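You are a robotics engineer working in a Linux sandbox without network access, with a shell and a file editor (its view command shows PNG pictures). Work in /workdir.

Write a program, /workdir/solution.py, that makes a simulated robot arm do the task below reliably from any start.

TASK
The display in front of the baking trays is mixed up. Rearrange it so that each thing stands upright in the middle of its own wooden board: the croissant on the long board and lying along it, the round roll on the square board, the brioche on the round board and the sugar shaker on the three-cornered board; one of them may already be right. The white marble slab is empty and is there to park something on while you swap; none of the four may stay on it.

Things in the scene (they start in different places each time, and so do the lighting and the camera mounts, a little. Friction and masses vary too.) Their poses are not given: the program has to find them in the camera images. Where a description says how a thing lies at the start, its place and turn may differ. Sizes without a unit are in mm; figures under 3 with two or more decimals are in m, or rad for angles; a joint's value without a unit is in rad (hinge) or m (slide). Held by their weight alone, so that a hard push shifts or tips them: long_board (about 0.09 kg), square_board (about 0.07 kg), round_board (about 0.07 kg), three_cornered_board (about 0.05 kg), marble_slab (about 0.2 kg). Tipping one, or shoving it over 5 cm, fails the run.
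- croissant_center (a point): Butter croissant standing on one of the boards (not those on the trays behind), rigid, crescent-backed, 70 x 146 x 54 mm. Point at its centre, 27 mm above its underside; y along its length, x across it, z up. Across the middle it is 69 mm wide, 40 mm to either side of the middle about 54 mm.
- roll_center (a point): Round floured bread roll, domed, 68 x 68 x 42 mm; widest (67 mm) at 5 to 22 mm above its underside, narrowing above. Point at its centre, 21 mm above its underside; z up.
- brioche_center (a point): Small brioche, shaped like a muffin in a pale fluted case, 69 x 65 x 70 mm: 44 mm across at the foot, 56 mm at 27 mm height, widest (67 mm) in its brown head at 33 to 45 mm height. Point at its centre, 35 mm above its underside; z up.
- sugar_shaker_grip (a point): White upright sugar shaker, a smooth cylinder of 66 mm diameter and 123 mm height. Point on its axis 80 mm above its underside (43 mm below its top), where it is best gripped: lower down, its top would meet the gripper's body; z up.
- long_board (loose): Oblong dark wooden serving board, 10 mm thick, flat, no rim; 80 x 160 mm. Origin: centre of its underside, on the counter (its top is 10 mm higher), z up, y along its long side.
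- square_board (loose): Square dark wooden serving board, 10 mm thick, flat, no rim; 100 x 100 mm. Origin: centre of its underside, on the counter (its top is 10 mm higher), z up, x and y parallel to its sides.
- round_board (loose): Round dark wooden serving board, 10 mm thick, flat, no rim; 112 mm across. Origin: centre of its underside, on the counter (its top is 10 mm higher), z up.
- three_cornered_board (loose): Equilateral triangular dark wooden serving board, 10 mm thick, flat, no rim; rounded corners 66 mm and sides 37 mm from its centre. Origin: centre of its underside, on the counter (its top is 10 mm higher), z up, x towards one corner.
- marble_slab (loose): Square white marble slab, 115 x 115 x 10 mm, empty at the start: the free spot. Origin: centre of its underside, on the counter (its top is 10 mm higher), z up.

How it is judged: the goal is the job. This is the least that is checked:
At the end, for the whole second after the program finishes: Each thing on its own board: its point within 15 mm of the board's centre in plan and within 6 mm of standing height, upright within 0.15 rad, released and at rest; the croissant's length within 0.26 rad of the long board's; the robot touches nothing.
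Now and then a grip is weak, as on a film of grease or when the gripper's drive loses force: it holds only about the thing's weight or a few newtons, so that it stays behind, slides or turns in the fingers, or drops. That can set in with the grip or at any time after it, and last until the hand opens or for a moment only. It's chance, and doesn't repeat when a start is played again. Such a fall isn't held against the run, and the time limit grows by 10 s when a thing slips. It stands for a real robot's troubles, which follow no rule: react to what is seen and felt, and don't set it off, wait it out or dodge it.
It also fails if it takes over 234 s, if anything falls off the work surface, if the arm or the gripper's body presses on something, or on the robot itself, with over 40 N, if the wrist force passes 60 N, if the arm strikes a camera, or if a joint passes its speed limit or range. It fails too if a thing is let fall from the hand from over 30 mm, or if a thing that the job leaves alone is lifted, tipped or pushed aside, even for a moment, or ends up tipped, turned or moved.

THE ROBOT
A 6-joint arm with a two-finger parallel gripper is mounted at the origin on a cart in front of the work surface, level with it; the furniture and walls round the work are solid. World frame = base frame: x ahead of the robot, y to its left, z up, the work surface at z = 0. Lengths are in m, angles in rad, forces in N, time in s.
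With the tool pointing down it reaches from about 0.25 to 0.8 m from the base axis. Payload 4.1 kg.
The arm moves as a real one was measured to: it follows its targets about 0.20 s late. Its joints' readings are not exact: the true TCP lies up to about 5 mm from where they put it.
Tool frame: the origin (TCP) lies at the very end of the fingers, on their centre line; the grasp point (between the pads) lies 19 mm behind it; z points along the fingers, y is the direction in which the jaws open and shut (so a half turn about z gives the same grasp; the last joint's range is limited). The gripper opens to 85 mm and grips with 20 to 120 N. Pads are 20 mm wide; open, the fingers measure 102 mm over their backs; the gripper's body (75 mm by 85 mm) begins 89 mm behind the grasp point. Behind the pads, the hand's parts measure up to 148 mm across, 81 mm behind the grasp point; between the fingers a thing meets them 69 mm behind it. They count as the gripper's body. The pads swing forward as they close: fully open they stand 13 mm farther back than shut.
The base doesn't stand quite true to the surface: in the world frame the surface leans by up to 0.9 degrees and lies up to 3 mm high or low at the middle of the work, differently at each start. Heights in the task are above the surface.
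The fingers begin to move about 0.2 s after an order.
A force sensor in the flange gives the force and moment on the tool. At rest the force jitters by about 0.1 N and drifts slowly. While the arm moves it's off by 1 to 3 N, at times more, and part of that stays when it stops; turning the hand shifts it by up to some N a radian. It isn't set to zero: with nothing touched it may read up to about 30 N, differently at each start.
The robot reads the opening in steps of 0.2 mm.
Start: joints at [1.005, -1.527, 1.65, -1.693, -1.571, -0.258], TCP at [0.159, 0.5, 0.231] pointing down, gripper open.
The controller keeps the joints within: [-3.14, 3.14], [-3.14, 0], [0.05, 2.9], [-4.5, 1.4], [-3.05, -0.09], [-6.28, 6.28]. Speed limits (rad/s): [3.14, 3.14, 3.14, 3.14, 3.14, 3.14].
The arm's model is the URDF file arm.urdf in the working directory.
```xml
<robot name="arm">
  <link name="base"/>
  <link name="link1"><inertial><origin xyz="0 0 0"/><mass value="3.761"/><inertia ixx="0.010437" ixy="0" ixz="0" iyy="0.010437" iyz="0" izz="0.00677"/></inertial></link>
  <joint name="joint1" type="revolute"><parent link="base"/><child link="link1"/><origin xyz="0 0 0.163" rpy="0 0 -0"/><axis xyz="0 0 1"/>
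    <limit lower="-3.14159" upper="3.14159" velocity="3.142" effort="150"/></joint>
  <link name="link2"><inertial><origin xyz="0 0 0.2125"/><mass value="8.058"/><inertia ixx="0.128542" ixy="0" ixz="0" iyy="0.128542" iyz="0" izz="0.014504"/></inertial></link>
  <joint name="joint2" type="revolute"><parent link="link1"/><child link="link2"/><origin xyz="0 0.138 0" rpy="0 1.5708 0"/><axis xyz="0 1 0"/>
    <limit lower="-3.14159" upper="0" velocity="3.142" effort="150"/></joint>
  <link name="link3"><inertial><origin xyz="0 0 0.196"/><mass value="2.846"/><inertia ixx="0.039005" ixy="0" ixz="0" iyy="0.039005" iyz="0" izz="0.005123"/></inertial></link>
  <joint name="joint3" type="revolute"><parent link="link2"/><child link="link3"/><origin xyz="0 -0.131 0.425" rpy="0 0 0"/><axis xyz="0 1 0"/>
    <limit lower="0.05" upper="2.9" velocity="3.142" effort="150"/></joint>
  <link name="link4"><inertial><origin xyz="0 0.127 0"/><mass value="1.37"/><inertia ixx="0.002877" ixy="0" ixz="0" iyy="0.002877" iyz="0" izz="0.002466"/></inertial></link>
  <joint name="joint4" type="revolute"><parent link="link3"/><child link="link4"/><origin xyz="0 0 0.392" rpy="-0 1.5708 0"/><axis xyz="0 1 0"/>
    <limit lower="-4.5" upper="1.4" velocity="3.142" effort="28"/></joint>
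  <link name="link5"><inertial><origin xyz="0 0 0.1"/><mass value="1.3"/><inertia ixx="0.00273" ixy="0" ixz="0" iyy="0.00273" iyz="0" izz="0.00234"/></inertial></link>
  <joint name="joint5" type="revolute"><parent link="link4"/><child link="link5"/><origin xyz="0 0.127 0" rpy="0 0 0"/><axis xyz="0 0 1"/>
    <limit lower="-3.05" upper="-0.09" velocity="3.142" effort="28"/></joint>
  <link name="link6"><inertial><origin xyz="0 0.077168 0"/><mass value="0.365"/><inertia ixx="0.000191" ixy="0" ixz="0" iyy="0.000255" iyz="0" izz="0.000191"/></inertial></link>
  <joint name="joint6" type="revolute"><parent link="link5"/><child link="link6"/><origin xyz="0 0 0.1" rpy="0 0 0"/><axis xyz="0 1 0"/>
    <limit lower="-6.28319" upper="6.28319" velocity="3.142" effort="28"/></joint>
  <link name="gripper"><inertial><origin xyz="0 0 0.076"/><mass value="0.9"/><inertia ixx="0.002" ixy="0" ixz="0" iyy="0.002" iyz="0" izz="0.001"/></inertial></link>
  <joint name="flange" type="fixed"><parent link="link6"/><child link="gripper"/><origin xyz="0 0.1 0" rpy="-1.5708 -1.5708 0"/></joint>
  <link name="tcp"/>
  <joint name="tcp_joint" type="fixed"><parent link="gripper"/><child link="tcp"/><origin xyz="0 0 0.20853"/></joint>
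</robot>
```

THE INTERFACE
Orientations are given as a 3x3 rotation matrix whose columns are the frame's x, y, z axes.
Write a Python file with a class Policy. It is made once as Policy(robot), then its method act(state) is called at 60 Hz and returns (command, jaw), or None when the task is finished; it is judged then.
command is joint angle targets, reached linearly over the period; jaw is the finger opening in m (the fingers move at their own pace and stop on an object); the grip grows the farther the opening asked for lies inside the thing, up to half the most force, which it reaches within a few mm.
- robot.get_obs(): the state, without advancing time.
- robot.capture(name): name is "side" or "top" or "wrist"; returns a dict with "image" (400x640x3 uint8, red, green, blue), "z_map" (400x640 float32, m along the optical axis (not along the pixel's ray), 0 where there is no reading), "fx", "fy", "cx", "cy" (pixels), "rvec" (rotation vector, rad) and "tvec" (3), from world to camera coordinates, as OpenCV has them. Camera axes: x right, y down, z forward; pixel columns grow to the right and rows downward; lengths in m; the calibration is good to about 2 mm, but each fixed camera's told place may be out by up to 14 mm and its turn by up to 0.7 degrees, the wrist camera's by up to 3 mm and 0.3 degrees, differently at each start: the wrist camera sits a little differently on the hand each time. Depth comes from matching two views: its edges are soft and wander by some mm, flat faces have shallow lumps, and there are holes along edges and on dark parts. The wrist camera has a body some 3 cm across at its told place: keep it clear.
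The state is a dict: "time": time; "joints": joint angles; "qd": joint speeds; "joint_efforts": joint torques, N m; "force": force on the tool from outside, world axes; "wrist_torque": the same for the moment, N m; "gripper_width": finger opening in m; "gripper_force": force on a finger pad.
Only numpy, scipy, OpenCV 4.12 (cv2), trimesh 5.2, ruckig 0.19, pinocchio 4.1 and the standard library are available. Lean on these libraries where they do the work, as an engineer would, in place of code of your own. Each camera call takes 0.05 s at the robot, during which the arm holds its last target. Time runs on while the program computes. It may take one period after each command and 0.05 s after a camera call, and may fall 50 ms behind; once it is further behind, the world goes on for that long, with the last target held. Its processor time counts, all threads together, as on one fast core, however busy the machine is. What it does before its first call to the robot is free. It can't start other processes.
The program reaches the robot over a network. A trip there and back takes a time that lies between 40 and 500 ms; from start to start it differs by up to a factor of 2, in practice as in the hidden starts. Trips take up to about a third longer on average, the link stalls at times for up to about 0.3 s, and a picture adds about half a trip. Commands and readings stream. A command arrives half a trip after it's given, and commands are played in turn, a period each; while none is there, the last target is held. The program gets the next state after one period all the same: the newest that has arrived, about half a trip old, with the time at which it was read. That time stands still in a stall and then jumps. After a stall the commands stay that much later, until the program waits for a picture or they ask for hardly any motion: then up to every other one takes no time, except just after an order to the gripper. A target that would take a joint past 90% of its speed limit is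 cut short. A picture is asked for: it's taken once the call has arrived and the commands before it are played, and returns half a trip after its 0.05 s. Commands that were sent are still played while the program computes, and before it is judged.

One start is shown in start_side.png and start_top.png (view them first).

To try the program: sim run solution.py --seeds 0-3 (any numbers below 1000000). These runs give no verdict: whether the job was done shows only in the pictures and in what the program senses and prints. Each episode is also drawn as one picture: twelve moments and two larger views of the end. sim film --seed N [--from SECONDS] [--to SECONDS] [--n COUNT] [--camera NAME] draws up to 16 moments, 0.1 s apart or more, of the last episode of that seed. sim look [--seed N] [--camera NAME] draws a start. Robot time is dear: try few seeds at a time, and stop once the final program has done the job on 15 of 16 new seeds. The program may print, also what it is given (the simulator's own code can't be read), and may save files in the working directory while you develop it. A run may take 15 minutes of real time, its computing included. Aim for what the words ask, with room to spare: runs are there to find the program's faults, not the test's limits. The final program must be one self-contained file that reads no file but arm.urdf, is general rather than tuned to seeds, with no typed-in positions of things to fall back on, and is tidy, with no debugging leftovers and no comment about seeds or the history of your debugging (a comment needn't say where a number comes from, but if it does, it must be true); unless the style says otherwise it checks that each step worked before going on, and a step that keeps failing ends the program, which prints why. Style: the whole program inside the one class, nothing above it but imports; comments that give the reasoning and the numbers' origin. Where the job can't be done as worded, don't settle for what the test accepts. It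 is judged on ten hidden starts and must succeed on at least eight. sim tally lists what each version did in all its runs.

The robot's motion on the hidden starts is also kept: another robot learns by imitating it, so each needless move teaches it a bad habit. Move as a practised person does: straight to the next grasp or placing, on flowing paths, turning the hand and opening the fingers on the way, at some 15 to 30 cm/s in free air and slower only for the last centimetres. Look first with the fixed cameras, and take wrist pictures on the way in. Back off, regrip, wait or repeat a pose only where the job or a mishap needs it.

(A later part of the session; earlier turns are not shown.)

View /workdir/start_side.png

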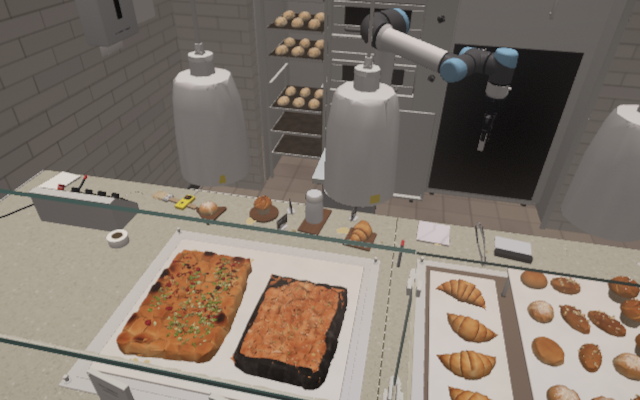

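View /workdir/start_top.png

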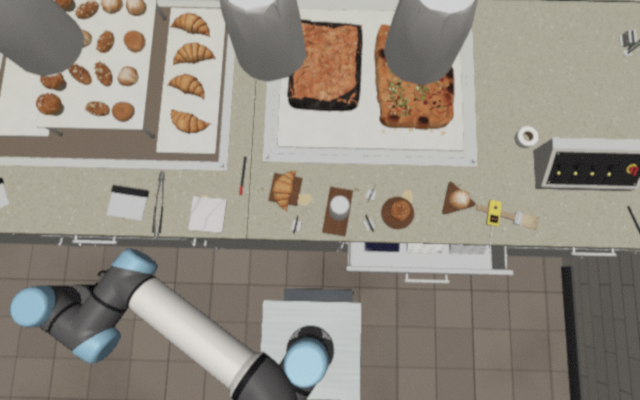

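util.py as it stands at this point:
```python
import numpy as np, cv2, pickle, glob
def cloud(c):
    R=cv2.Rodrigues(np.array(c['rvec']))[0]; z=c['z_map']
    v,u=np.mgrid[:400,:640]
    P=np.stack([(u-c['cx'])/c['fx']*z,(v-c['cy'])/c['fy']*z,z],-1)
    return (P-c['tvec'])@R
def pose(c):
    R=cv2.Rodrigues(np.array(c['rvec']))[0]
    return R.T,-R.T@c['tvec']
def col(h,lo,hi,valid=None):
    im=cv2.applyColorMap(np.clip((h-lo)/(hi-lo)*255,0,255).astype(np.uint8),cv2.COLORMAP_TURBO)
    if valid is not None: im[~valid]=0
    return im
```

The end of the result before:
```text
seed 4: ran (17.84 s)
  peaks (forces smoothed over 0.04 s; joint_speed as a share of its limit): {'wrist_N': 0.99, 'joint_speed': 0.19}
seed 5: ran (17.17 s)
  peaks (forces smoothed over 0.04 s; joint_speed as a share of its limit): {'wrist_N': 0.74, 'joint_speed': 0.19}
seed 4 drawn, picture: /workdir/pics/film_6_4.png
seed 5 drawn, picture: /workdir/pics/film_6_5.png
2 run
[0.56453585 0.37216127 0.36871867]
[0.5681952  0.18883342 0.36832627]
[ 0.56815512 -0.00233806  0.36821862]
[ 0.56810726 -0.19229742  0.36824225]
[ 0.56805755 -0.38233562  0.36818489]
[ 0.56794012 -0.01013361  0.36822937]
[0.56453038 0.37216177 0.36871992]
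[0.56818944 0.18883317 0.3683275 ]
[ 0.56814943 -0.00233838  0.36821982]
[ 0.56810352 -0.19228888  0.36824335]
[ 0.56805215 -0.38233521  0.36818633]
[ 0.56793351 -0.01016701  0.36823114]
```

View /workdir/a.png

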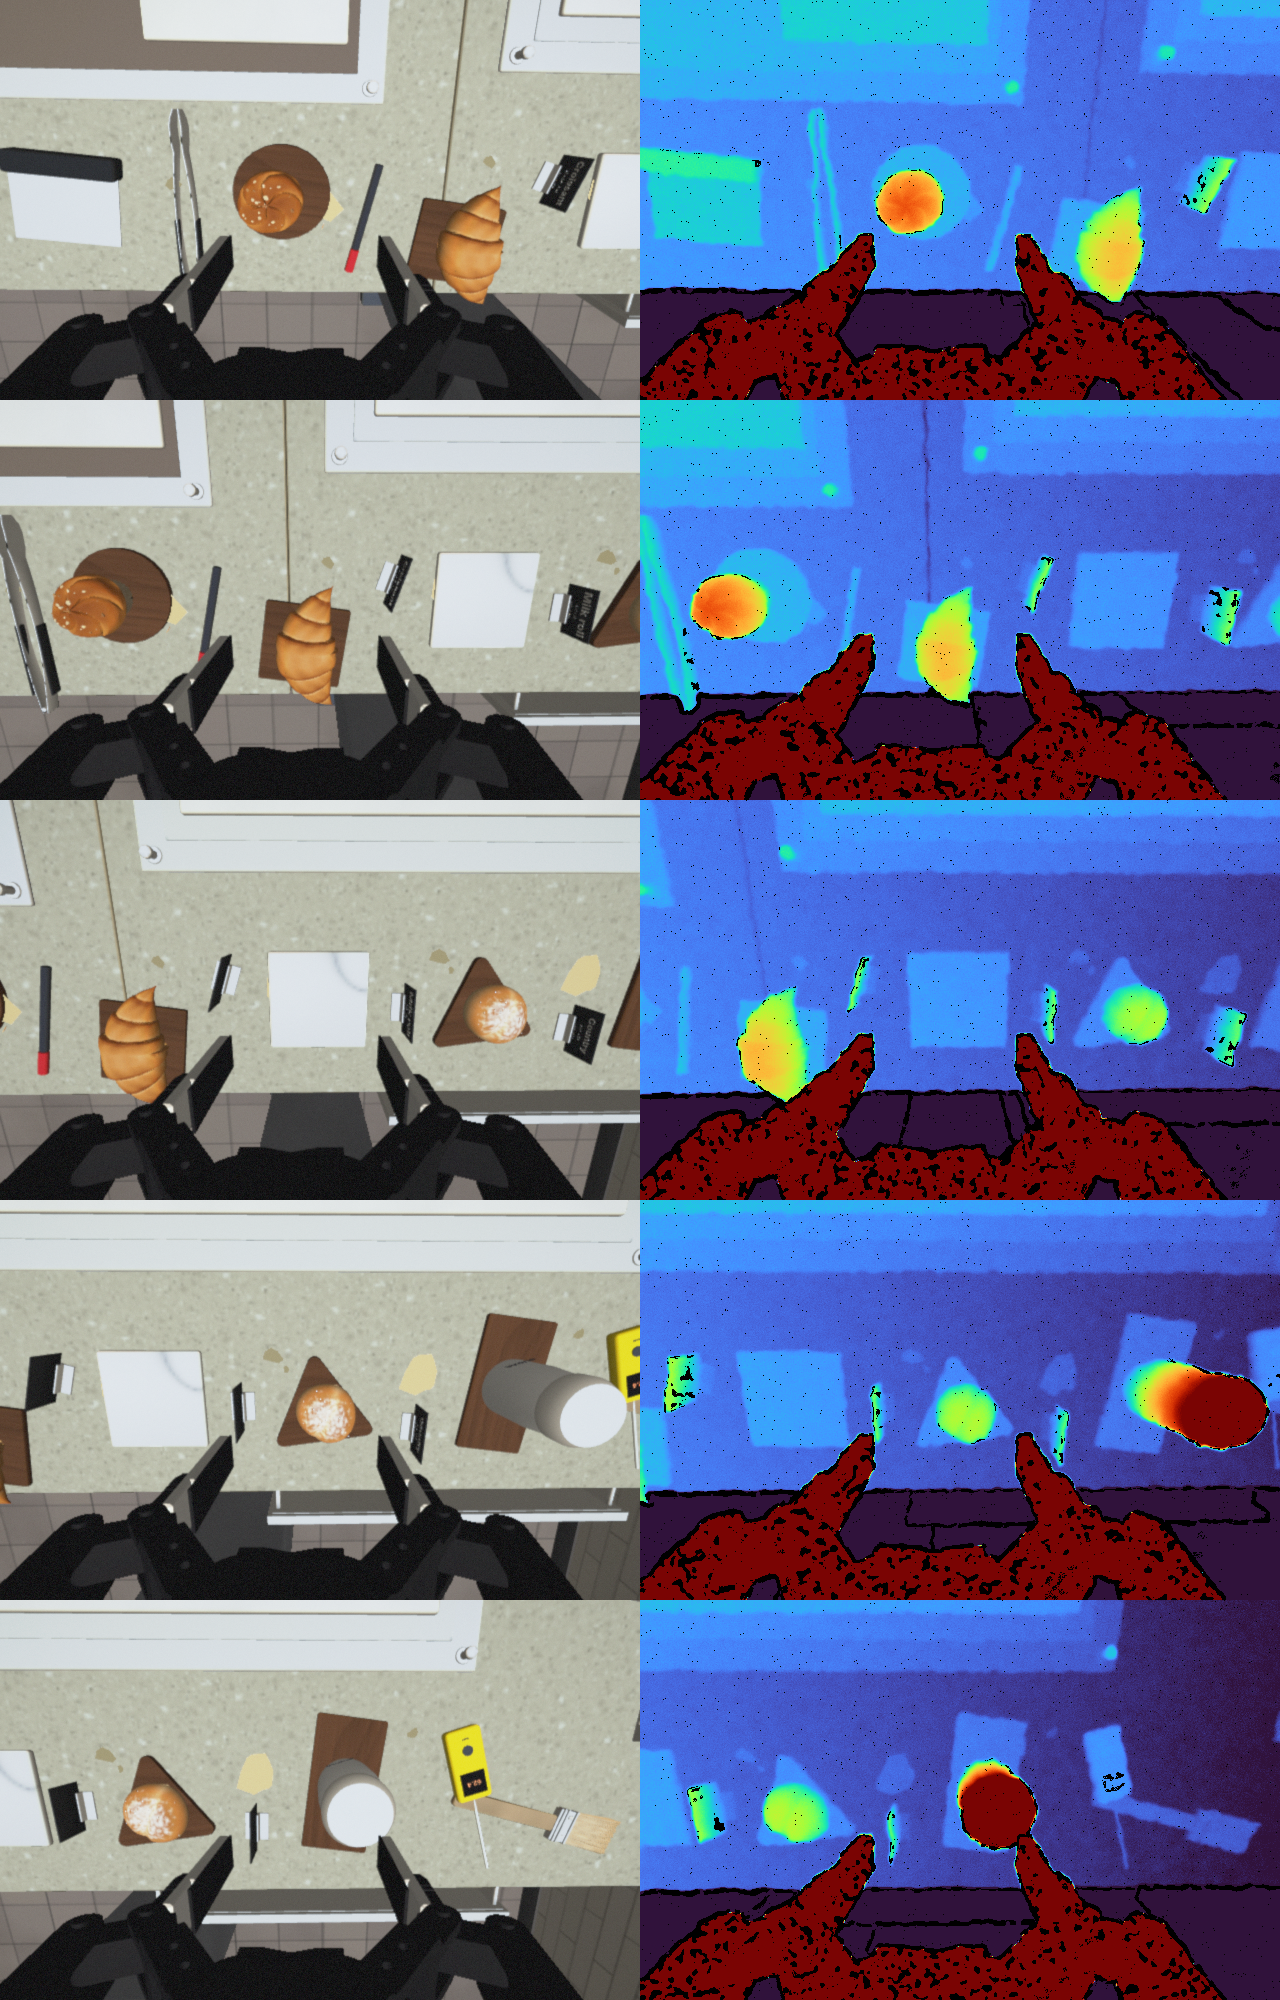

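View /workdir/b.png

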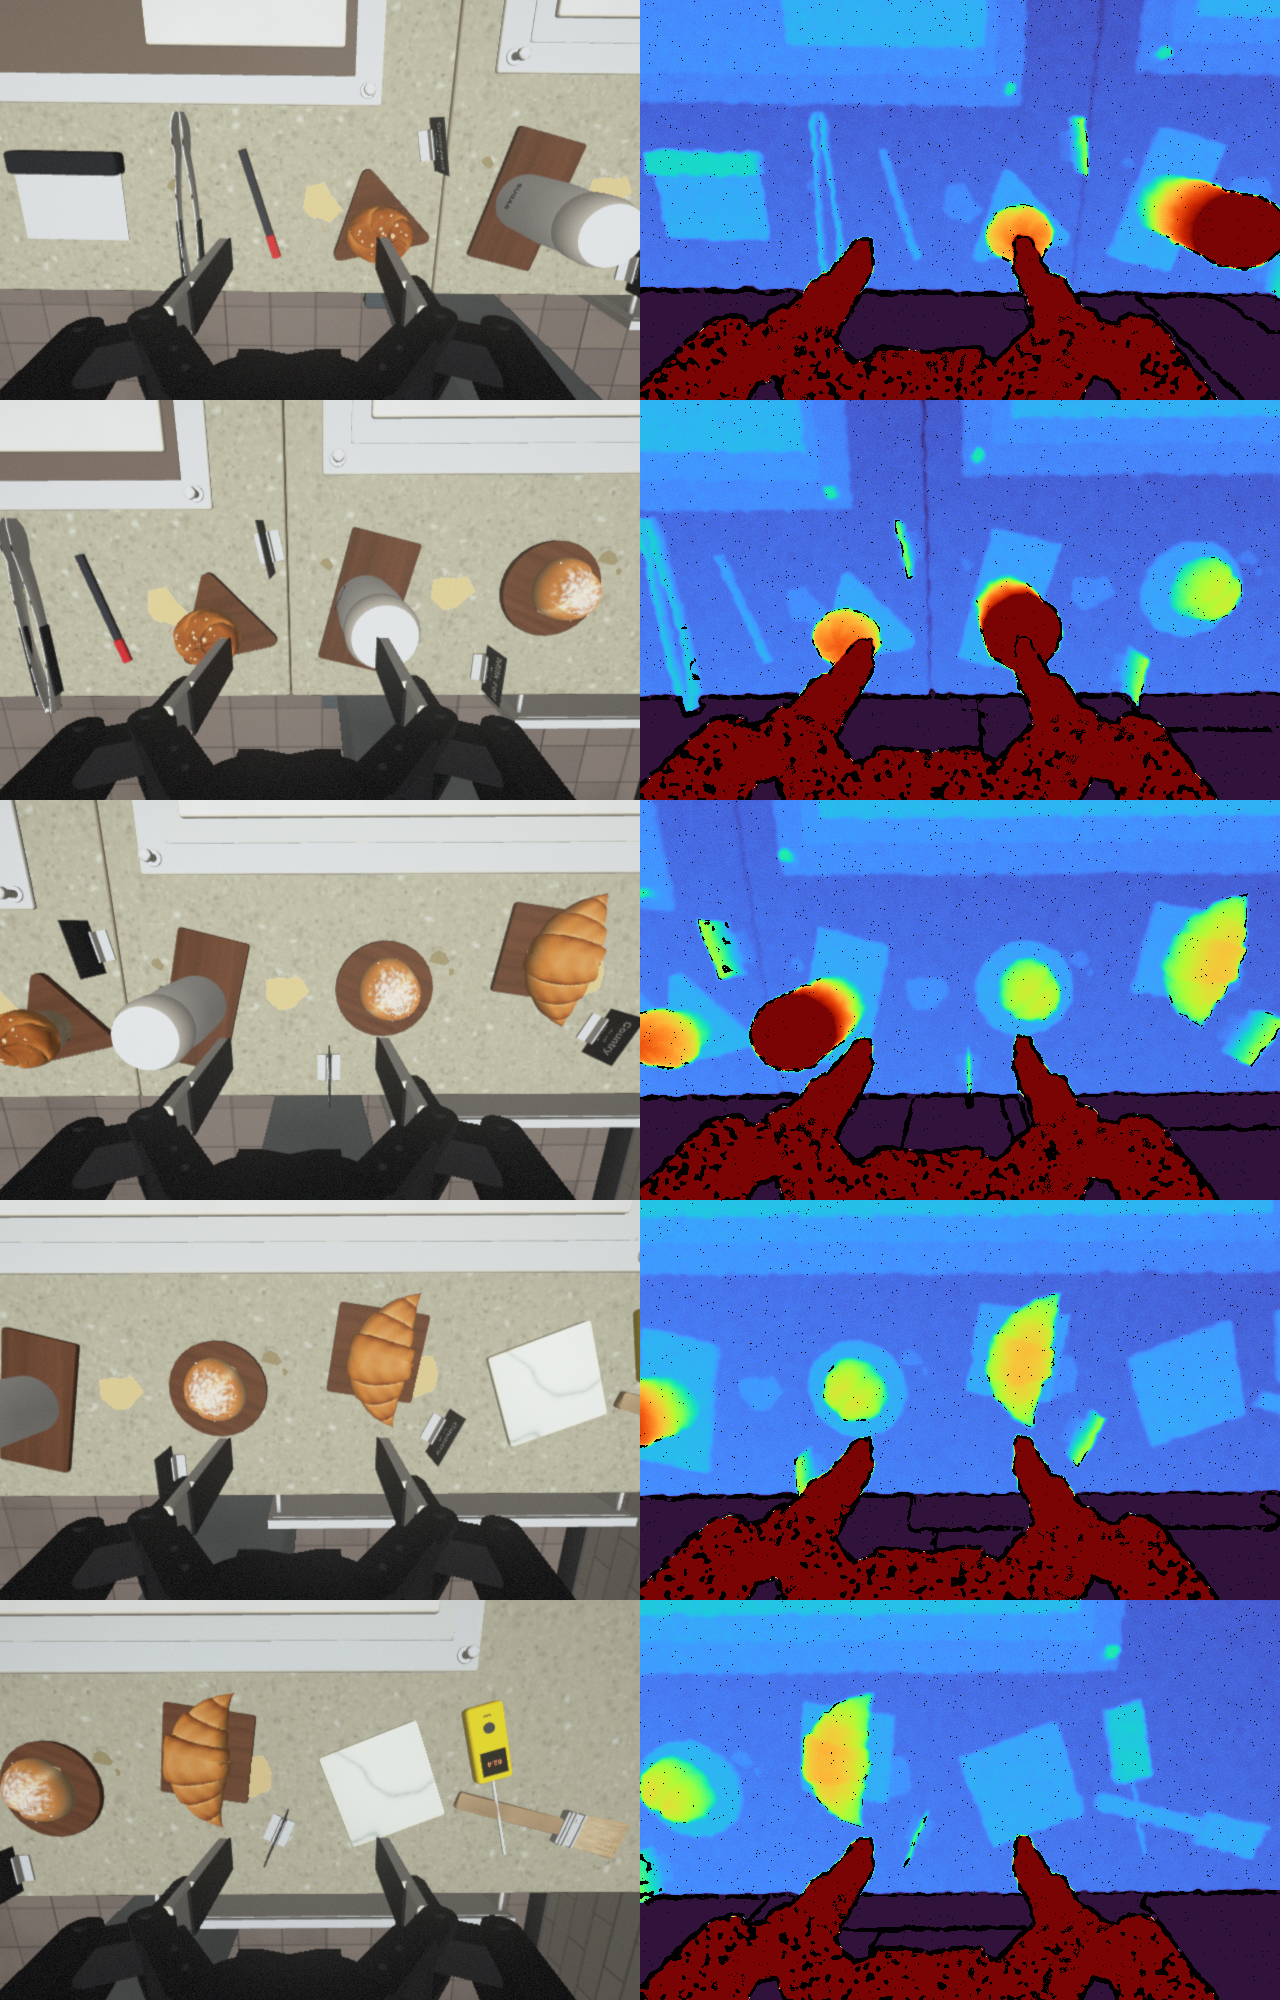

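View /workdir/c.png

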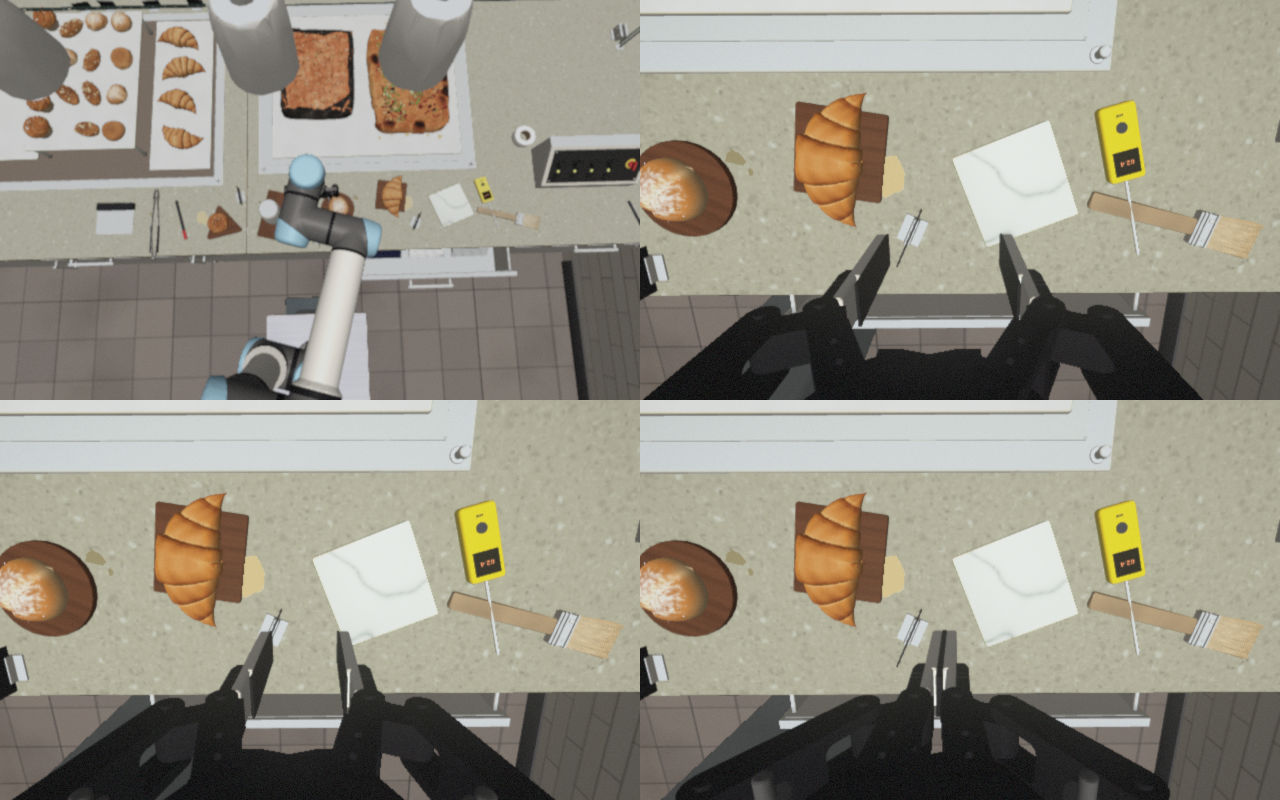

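```bash
cd /workdir; cat > v3.py <<'E'
from util import *
import pinocchio as pin
from scipy import ndimage as ni
np.set_printoptions(precision=4,suppress=True,linewidth=170)
m=pin.buildModelFromUrdf('arm.urdf');da=m.createData()
def fk(q):
    pin.framesForwardKinematics(m,da,q);return da.oMf[m.getFrameId('tcp')].copy()
def plane(P,z):
    Q=P[(z>0)&(abs(P[...,2])<.04)&(P[...,0]>.4)&(P[...,0]<.62)][::7]
    A=np.c_[Q[:,:2]-[.5,0],np.ones(len(Q))];k=np.ones(len(Q),bool)
    for t in (.005,.003,.002,.002,.0015,.0015):
        c=np.linalg.lstsq(A[k],Q[k,2],rcond=None)[0];r=Q[:,2]-A@c;k=(r<t)&(r>-3*t)
    return c,r[k].std()
clouds=[]
for j,f in enumerate(sorted(glob.glob('data/q_*'))):
    d=pickle.load(open(f,'rb'))
    T=fk(d['q0']);R,p=pose(d['w0']);Rc=T.rotation.T@R;pc=T.rotation.T@(p-T.translation);print(Rc,pc,cv2.Rodrigues(Rc)[0].ravel())
    for c in d['w']+[d['still'],d['j0']]:
        P=cloud(c);pl,s=plane(P,c['z_map']);h=P[...,2]-(P[...,0]-.5)*pl[0]-P[...,1]*pl[1]-pl[2]
        print('plane',pl,s,'at cam',pl[2]+pl[1]*pose(c)[1][1])
        lab,n=ni.label((h>.022)&(h<.15)&(c['z_map']>0))
        for i in range(1,n+1):
            k=lab==i
            if k.sum()>1500:
                Q=np.c_[P[k][:,:2],h[k]];top=np.percentile(Q[:,2],98);U=Q[Q[:,2]>top-.012]
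                print('    ',U.mean(0)[:2],round(top,4),k.sum())
                if abs(U[:,1].mean()-pose(c)[1][1])<.2: clouds.append(Q)
    for w in ('0.067','0.04','0'):
        c=dict(d['j'+w]);z=c['z_map'];v,u=np.mgrid[:400,:640]
        Pc=np.stack([(u-c['cx'])/c['fx']*z,(v-c['cy'])/c['fy']*z,z],-1)[(z>0)&(z<.25)]@Rc.T+pc
        t=Pc[Pc[:,2]>-.035];print(w,d['wd'+w]['gripper_width'],np.percentile(t,[2,50,98],axis=0).ravel())
    L=d['log']
    if j==0:
        for st,c in L[-185:-100:4]: print(round(st['time'],3),c[1],st['gripper_width'],st['gripper_force'],st['force'])
pickle.dump(clouds,open('data/clouds.pk','wb'))
E
python3 v3.py
```

```text
[[ 0.0006 -0.9655 -0.2605]
 [ 1.      0.0008 -0.0006]
 [ 0.0008 -0.2605  0.9655]] [ 0.0779  0.0102 -0.1882] [-0.2063 -0.2074  1.5602]
plane [-0.0088  0.0136 -0.0071] 0.0007959771989886306 at cam -0.002038219271200646
     [0.484  0.4201] 0.0784 3383
     [0.4266 0.2054] 0.0633 5250
plane [-0.0087  0.0159 -0.0074] 0.0007910848161002585 at cam -0.0043997267664543475
     [0.4842 0.4173] 0.0781 3922
     [0.4268 0.2024] 0.0635 4878
plane [-0.0075  0.0184 -0.0067] 0.000784202116879933 at cam -0.006748586628569264
     [ 0.4647 -0.1967] 0.0522 2899
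     [0.4279 0.1991] 0.0634 5373
plane [-0.005   0.0201 -0.0053] 0.0007714469263663714 at cam -0.009193672723381875
     [ 0.4925 -0.4104] 0.1325 8618
     [ 0.4659 -0.1998] 0.0519 2688
plane [-0.0026  0.021  -0.0038] 0.0007621975751458718 at cam -0.011882186493317803
     [ 0.4943 -0.414 ] 0.1328 5151
     [ 0.4667 -0.2036] 0.0521 2939
plane [-0.0073  0.0185 -0.0066] 0.0007821180501495574 at cam -0.006821688130716357
     [ 0.4646 -0.1972] 0.0521 2842
     [0.428  0.1987] 0.0634 5478
plane [-0.0027  0.0208 -0.0038] 0.0007701930080388594 at cam -0.011896216481538359
     [ 0.4943 -0.414 ] 0.1328 5036
     [ 0.4664 -0.2033] 0.0521 2959
0.067 0.066885 [-0.0672 -0.0758 -0.0344  0.0053 -0.0315 -0.0203  0.0122  0.0882  0.0271]
0.04 0.039935 [-0.0637 -0.0459 -0.0343  0.0054 -0.018  -0.0171  0.0117  0.066   0.0386]
0 0.0 [-0.0706 -0.0754 -0.0344  0.0111  0.0016 -0.0174  0.0121  0.0521  0.0278]
10.85 0.085 0.085015 0.0 [  4.4071 -11.5872  -2.2969]
10.917 0.085 0.085015 0.0 [  3.7103 -11.4581  -1.2926]
11.417 0.067 0.085015 0.0 [  4.47   -10.8561  -2.1813]
11.483 0.067 0.085015 0.0 [  4.2253 -10.9997  -2.212 ]
11.55 0.067 0.085015 0.0 [  4.3907 -11.1471  -2.2946]
11.617 0.067 0.085015 0.0 [  4.5556 -10.8714  -2.0356]
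11.683 0.067 0.085015 0.0 [  4.3614 -11.0238  -2.1439]
11.758 0.067 0.085015 0.0 [  4.2429 -10.8934  -2.1953]
11.817 0.067 0.085015 0.0 [  4.297  -11.1324  -2.2763]
11.892 0.067 0.07791 0.0 [  4.3124 -11.0628  -2.4041]
11.958 0.067 0.06811 0.0 [  4.3319 -10.9123  -2.5338]
12.017 0.067 0.06713 0.0 [  4.41   -11.0135  -2.1413]
12.083 0.067 0.066885 0.0 [  4.3488 -10.9012  -2.1777]
12.15 0.067 0.066885 0.0 [  4.2577 -10.8839  -1.9768]
12.217 0.067 0.066885 0.0 [  4.4043 -10.908   -2.2796]
12.292 0.067 0.066885 0.0 [  4.1212 -10.9663  -2.1439]
12.358 0.067 0.066885 0.0 [  4.2116 -10.9979  -2.3604]
12.883 0.04 0.066885 0.0 [  4.1116 -10.9638  -2.0817]
12.942 0.04 0.066885 0.0 [  4.3058 -10.9765  -2.2451]
13.008 0.04 0.066885 0.0 [  4.277  -11.0382  -2.2629]
13.083 0.04 0.066885 0.0 [  4.475  -10.9168  -2.0931]
13.142 0.04 0.066885 0.0 [  4.5299 -11.1073  -2.0943]
[[ 0.0006 -0.9655 -0.2604]
 [ 1.      0.0008 -0.0006]
 [ 0.0008 -0.2604  0.9655]] [ 0.0779  0.0102 -0.1883] [-0.2062 -0.2073  1.5602]
plane [-0.0183 -0.0003 -0.0047] 0.0008011285945328644 at cam -0.004853339628067264
     [0.478  0.1427] 0.1322 9016
     [0.4537 0.306 ] 0.0854 2490
plane [-0.0187  0.0018 -0.0047] 0.0007985437804634307 at cam -0.004314402543315929
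     [ 0.4936 -0.0743] 0.0517 3366
     [0.482  0.1387] 0.1333 4969
     [0.4497 0.304 ] 0.0851 2366
plane [-0.0169  0.0042 -0.0037] 0.0007805499234974178 at cam -0.003676124790936162
     [ 0.5277 -0.2517] 0.0632 7025
     [ 0.4931 -0.0775] 0.0518 2974
     [0.4775 0.1322] 0.1324 7086
     [0.4485 0.2956] 0.0776 3283
plane [-0.0146  0.006  -0.002 ] 0.0007594794435490688 at cam -0.0031673110699917528
     [ 0.5271 -0.2556] 0.0633 6078
     [ 0.493  -0.0814] 0.052 3013
     [0.4702 0.108 ] 0.079 2773
plane [-0.013   0.0069 -0.0002] 0.0007557521935921263 at cam -0.002830866831394011
     [ 0.527  -0.2596] 0.0635 6289
     [ 0.4928 -0.0848] 0.0517 3541
plane [-0.0171  0.0043 -0.0036] 0.0007868515791195105 at cam -0.00365769469058663
     [ 0.5271 -0.2518] 0.0632 6985
     [ 0.4931 -0.0775] 0.052 2911
     [0.4776 0.1322] 0.1321 7259
     [0.4475 0.2921] 0.0757 2883
plane [-0.0128  0.0067 -0.0001] 0.000756622872157878 at cam -0.0027322556836448858
     [ 0.5277 -0.2599] 0.0632 6384
     [ 0.493  -0.0868] 0.052 3325
0.067 0.066885 [-0.0746 -0.0904 -0.0343  0.0036 -0.0325 -0.0203  0.0106  0.0556  0.0276]
0.04 0.039935 [-0.0645 -0.0863 -0.0347  0.0054 -0.0193 -0.0189  0.0105  0.0494  0.0313]
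0 0.0 [-0.0699 -0.0249 -0.0344  0.0099  0.0009 -0.0203  0.011   0.0528  0.0321]
```

```bash
cd /workdir; cat > v4.py <<'E'
from util import *
np.set_printoptions(precision=1,suppress=True,linewidth=170)
cl=pickle.load(open('data/clouds.pk','rb'))
ims=[]
for Q in cl:
    Q=Q*1000;Q[:,2]-=10;top=np.percentile(Q[:,2],98)
    if top>72 and top<110: continue
    U=Q[Q[:,2]>(top-4 if top>100 else top*.45)][:,:2].astype(np.float32)
    (cx,cy),(w,h),a=cv2.minAreaRect(U)
    if w>h: w,h,a=h,w,a+90
    a=np.radians(a);R=np.array([[np.cos(a),-np.sin(a)],[np.sin(a),np.cos(a)]]);L=np.c_[(Q[:,:2]-[cx,cy])@R,Q[:,2]]
    print(round(top,1),round(w,1),round(h,1))
    im=np.full((320,320,3),255,np.uint8)
    for g in range(0,320,20): im[g]=220;im[:,g]=220
    if 48<top<58:
        L=L[np.argsort(L[:,2])]
        for p,c in zip(L,col(L[:,2:],0,55)[:,0]): cv2.circle(im,(int(160+2*p[0]),int(160-2*p[1])),1,c.tolist(),-1)
    else:
        for p in L:
            x=int(4*np.hypot(p[0],p[1]));y=int(300-p[2]*(2 if top>100 else 4))
            if 0<=x<320 and 0<=y<320: im[y,x]=0
    ims.append(im)
while len(ims)%5: ims.append(ims[0]*0)
cv2.imwrite('a.png',np.vstack([np.hstack(ims[i:i+5]) for i in range(0,len(ims),5)]))
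E
python3 v4.py
```

View /workdir/a.png

```text
68.4 67.0 67.4
53.3 71.5 128.8
53.5 66.4 129.1
42.2 61.0 72.6
41.9 60.0 66.6
122.8 50.2 50.6
42.1 62.7 70.0
42.1 60.4 72.5
122.8 50.1 53.0
42.1 65.3 67.1
123.3 47.3 49.3
41.8 63.8 66.0
122.4 50.2 50.9
53.3 68.1 131.2
42.0 63.1 66.2
53.5 67.2 128.6
42.0 61.2 65.9
122.1 50.5 52.5
53.2 67.8 131.5
```

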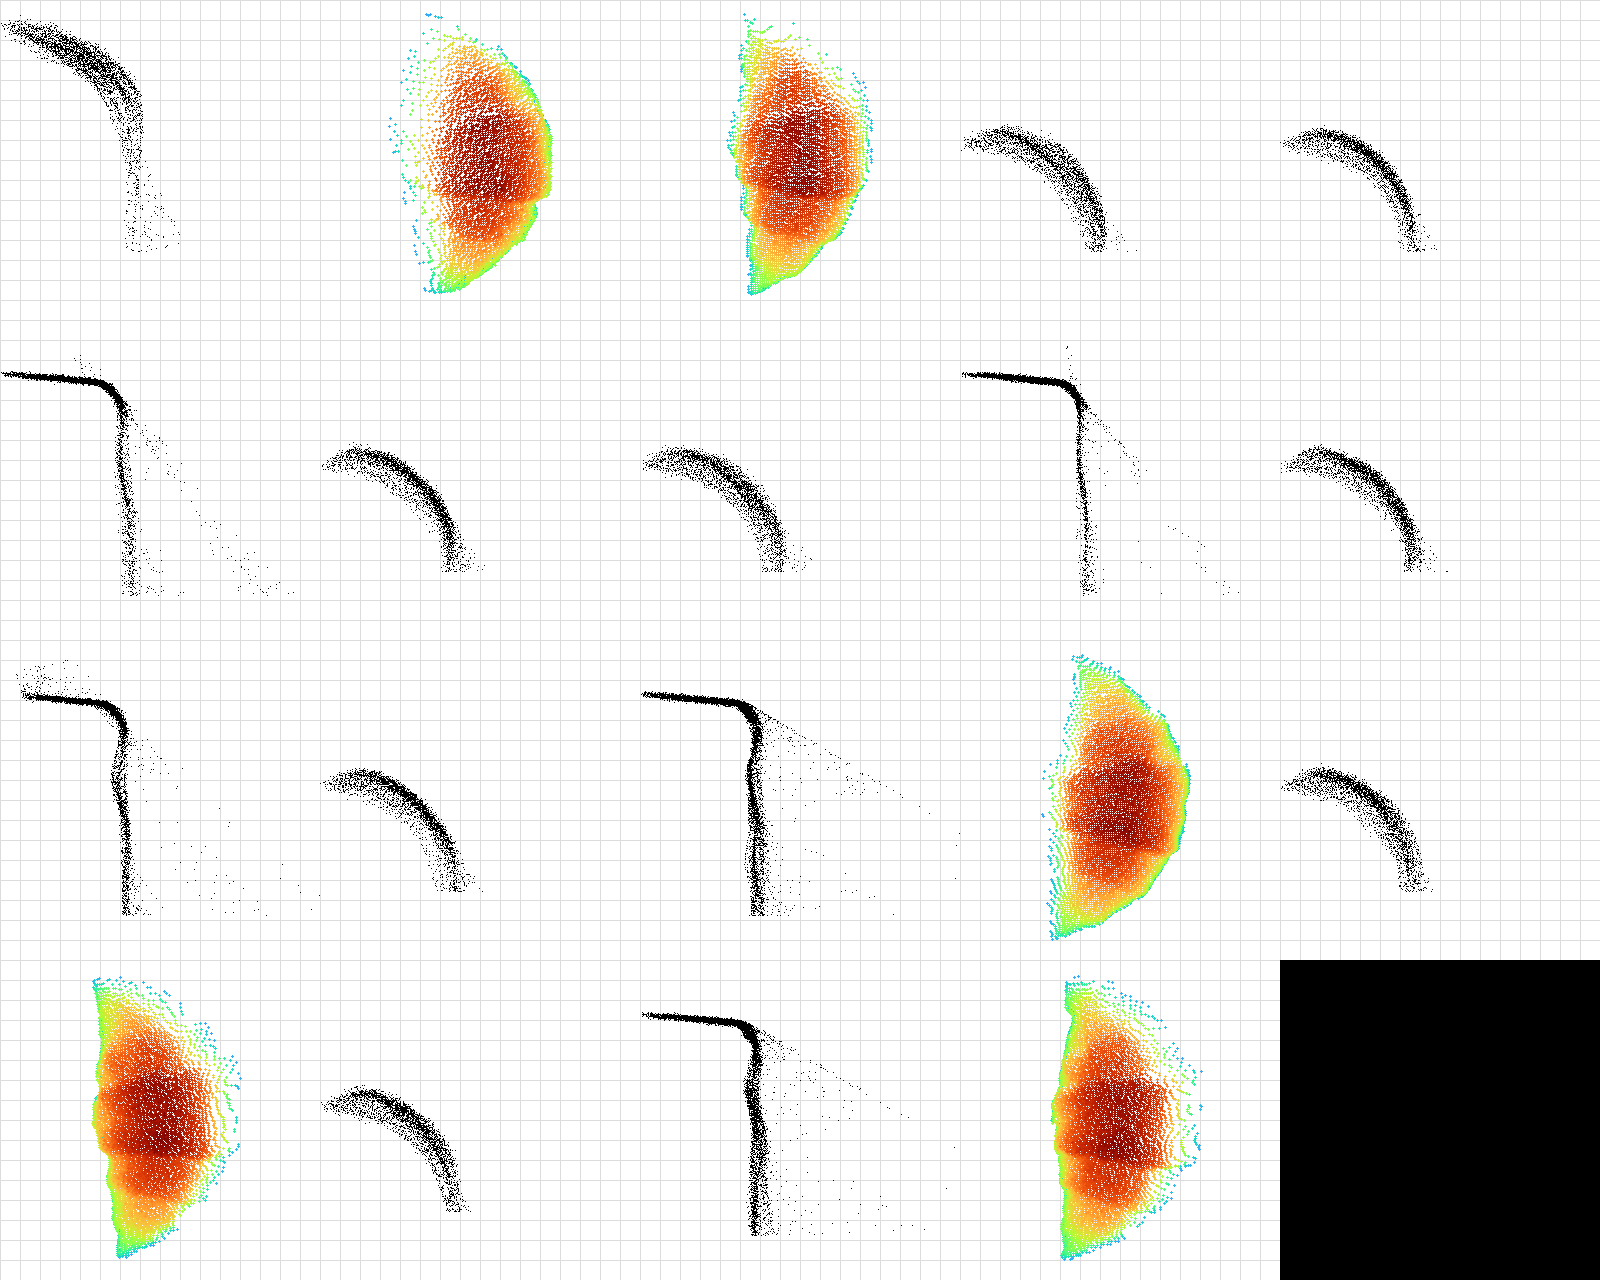

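```bash
cd /workdir; cat > probe3.py <<'E'
import pickle, time
class Policy:
    def __init__(s, robot):
        d={'top':robot.capture('top')}
        pickle.dump(d,open('data/t_%d.pkl'%(time.time()*1e6),'wb'))
    def act(s,st): return None
E
sim run probe3.py --seeds 6-25 | tail -3
cat > v5.py <<'E'
from util import *
ims=[]
for f in sorted(glob.glob('data/t_*')):
    c=pickle.load(open(f,'rb'))['top'];ims.append(cv2.resize(c['image'][150:255,100:540,::-1],None,fx=1.8,fy=1.8,interpolation=cv2.INTER_CUBIC))
cv2.imwrite('a.png',np.vstack([np.hstack(ims[i:i+2]) for i in range(0,20,2)]))
# sign heights
d=pickle.load(open(sorted(glob.glob('data/q_*'))[0],'rb'))
for k,(u0,u1,v0,v1) in ((0,(545,600,150,215)),(1,(555,600,180,250)),(3,(20,65,150,215))):
    P=cloud(d['w'][k]);z=d['w'][k]['z_map'];h=P[v0:v1,u0:u1,2][z[v0:v1,u0:u1]>0];print(np.percentile(h,[2,95,99,100]))
E
python3 v5.py
```

View /workdir/a.png

```text
seed 25: ran (1.99 s)
  peaks (forces smoothed over 0.04 s; joint_speed as a share of its limit): {'wrist_N': 0.02, 'joint_speed': 0.0}
20 run
[-0.00707784  0.03568098  0.03777342  0.03939589]
[-0.01009723  0.03214096  0.03492814  0.03613129]
[-0.00394226  0.03930155  0.04097674  0.04270695]
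```

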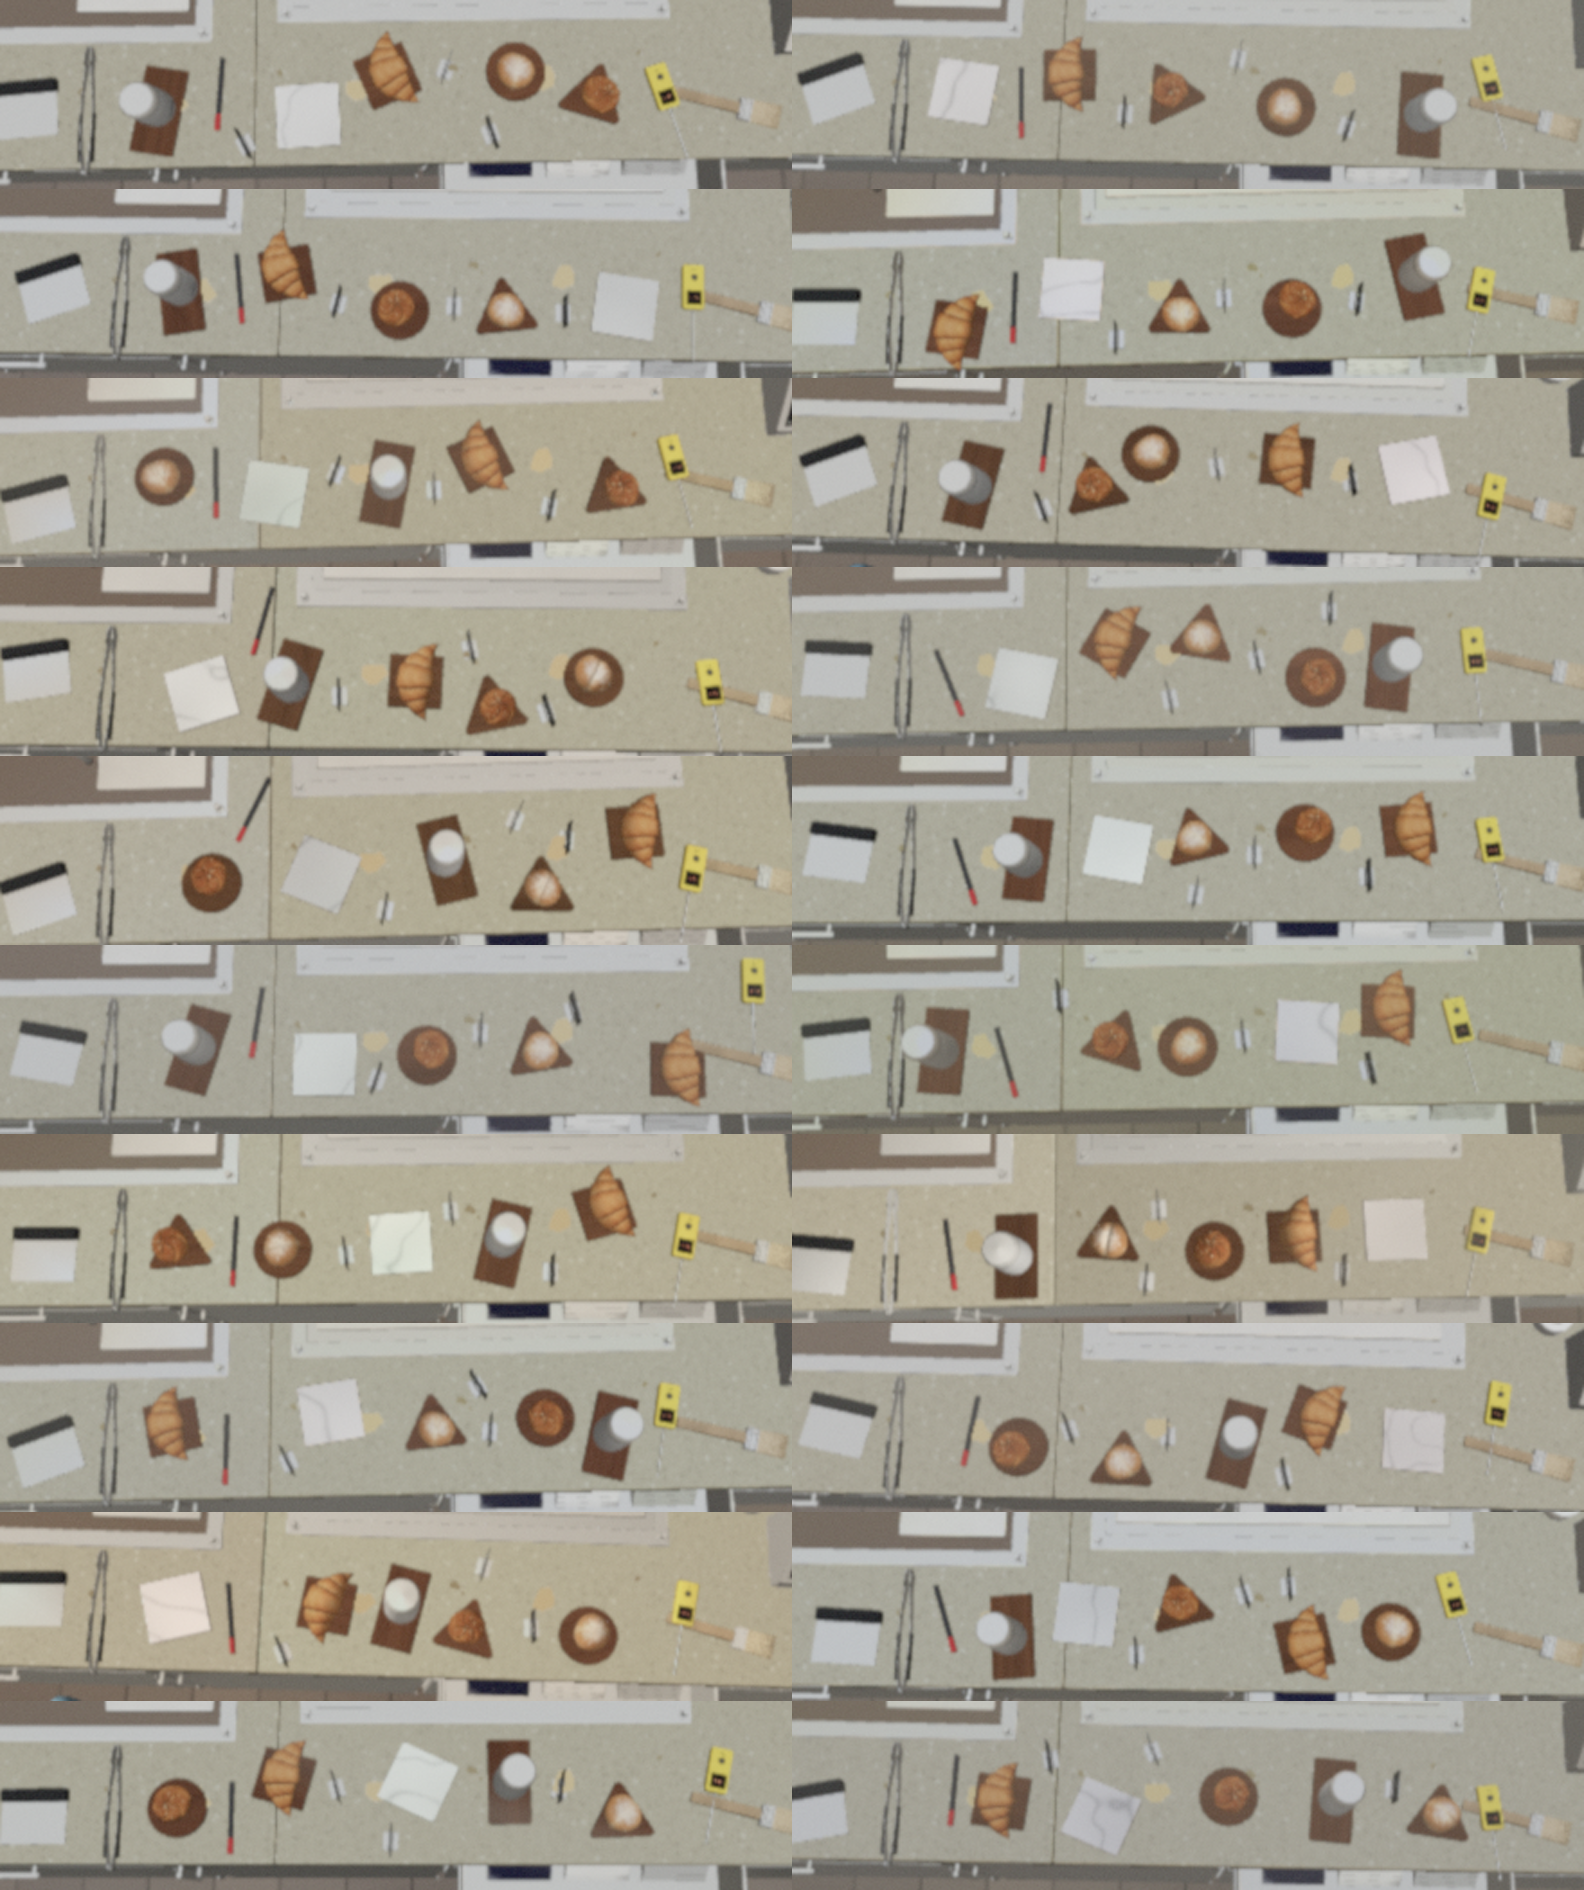

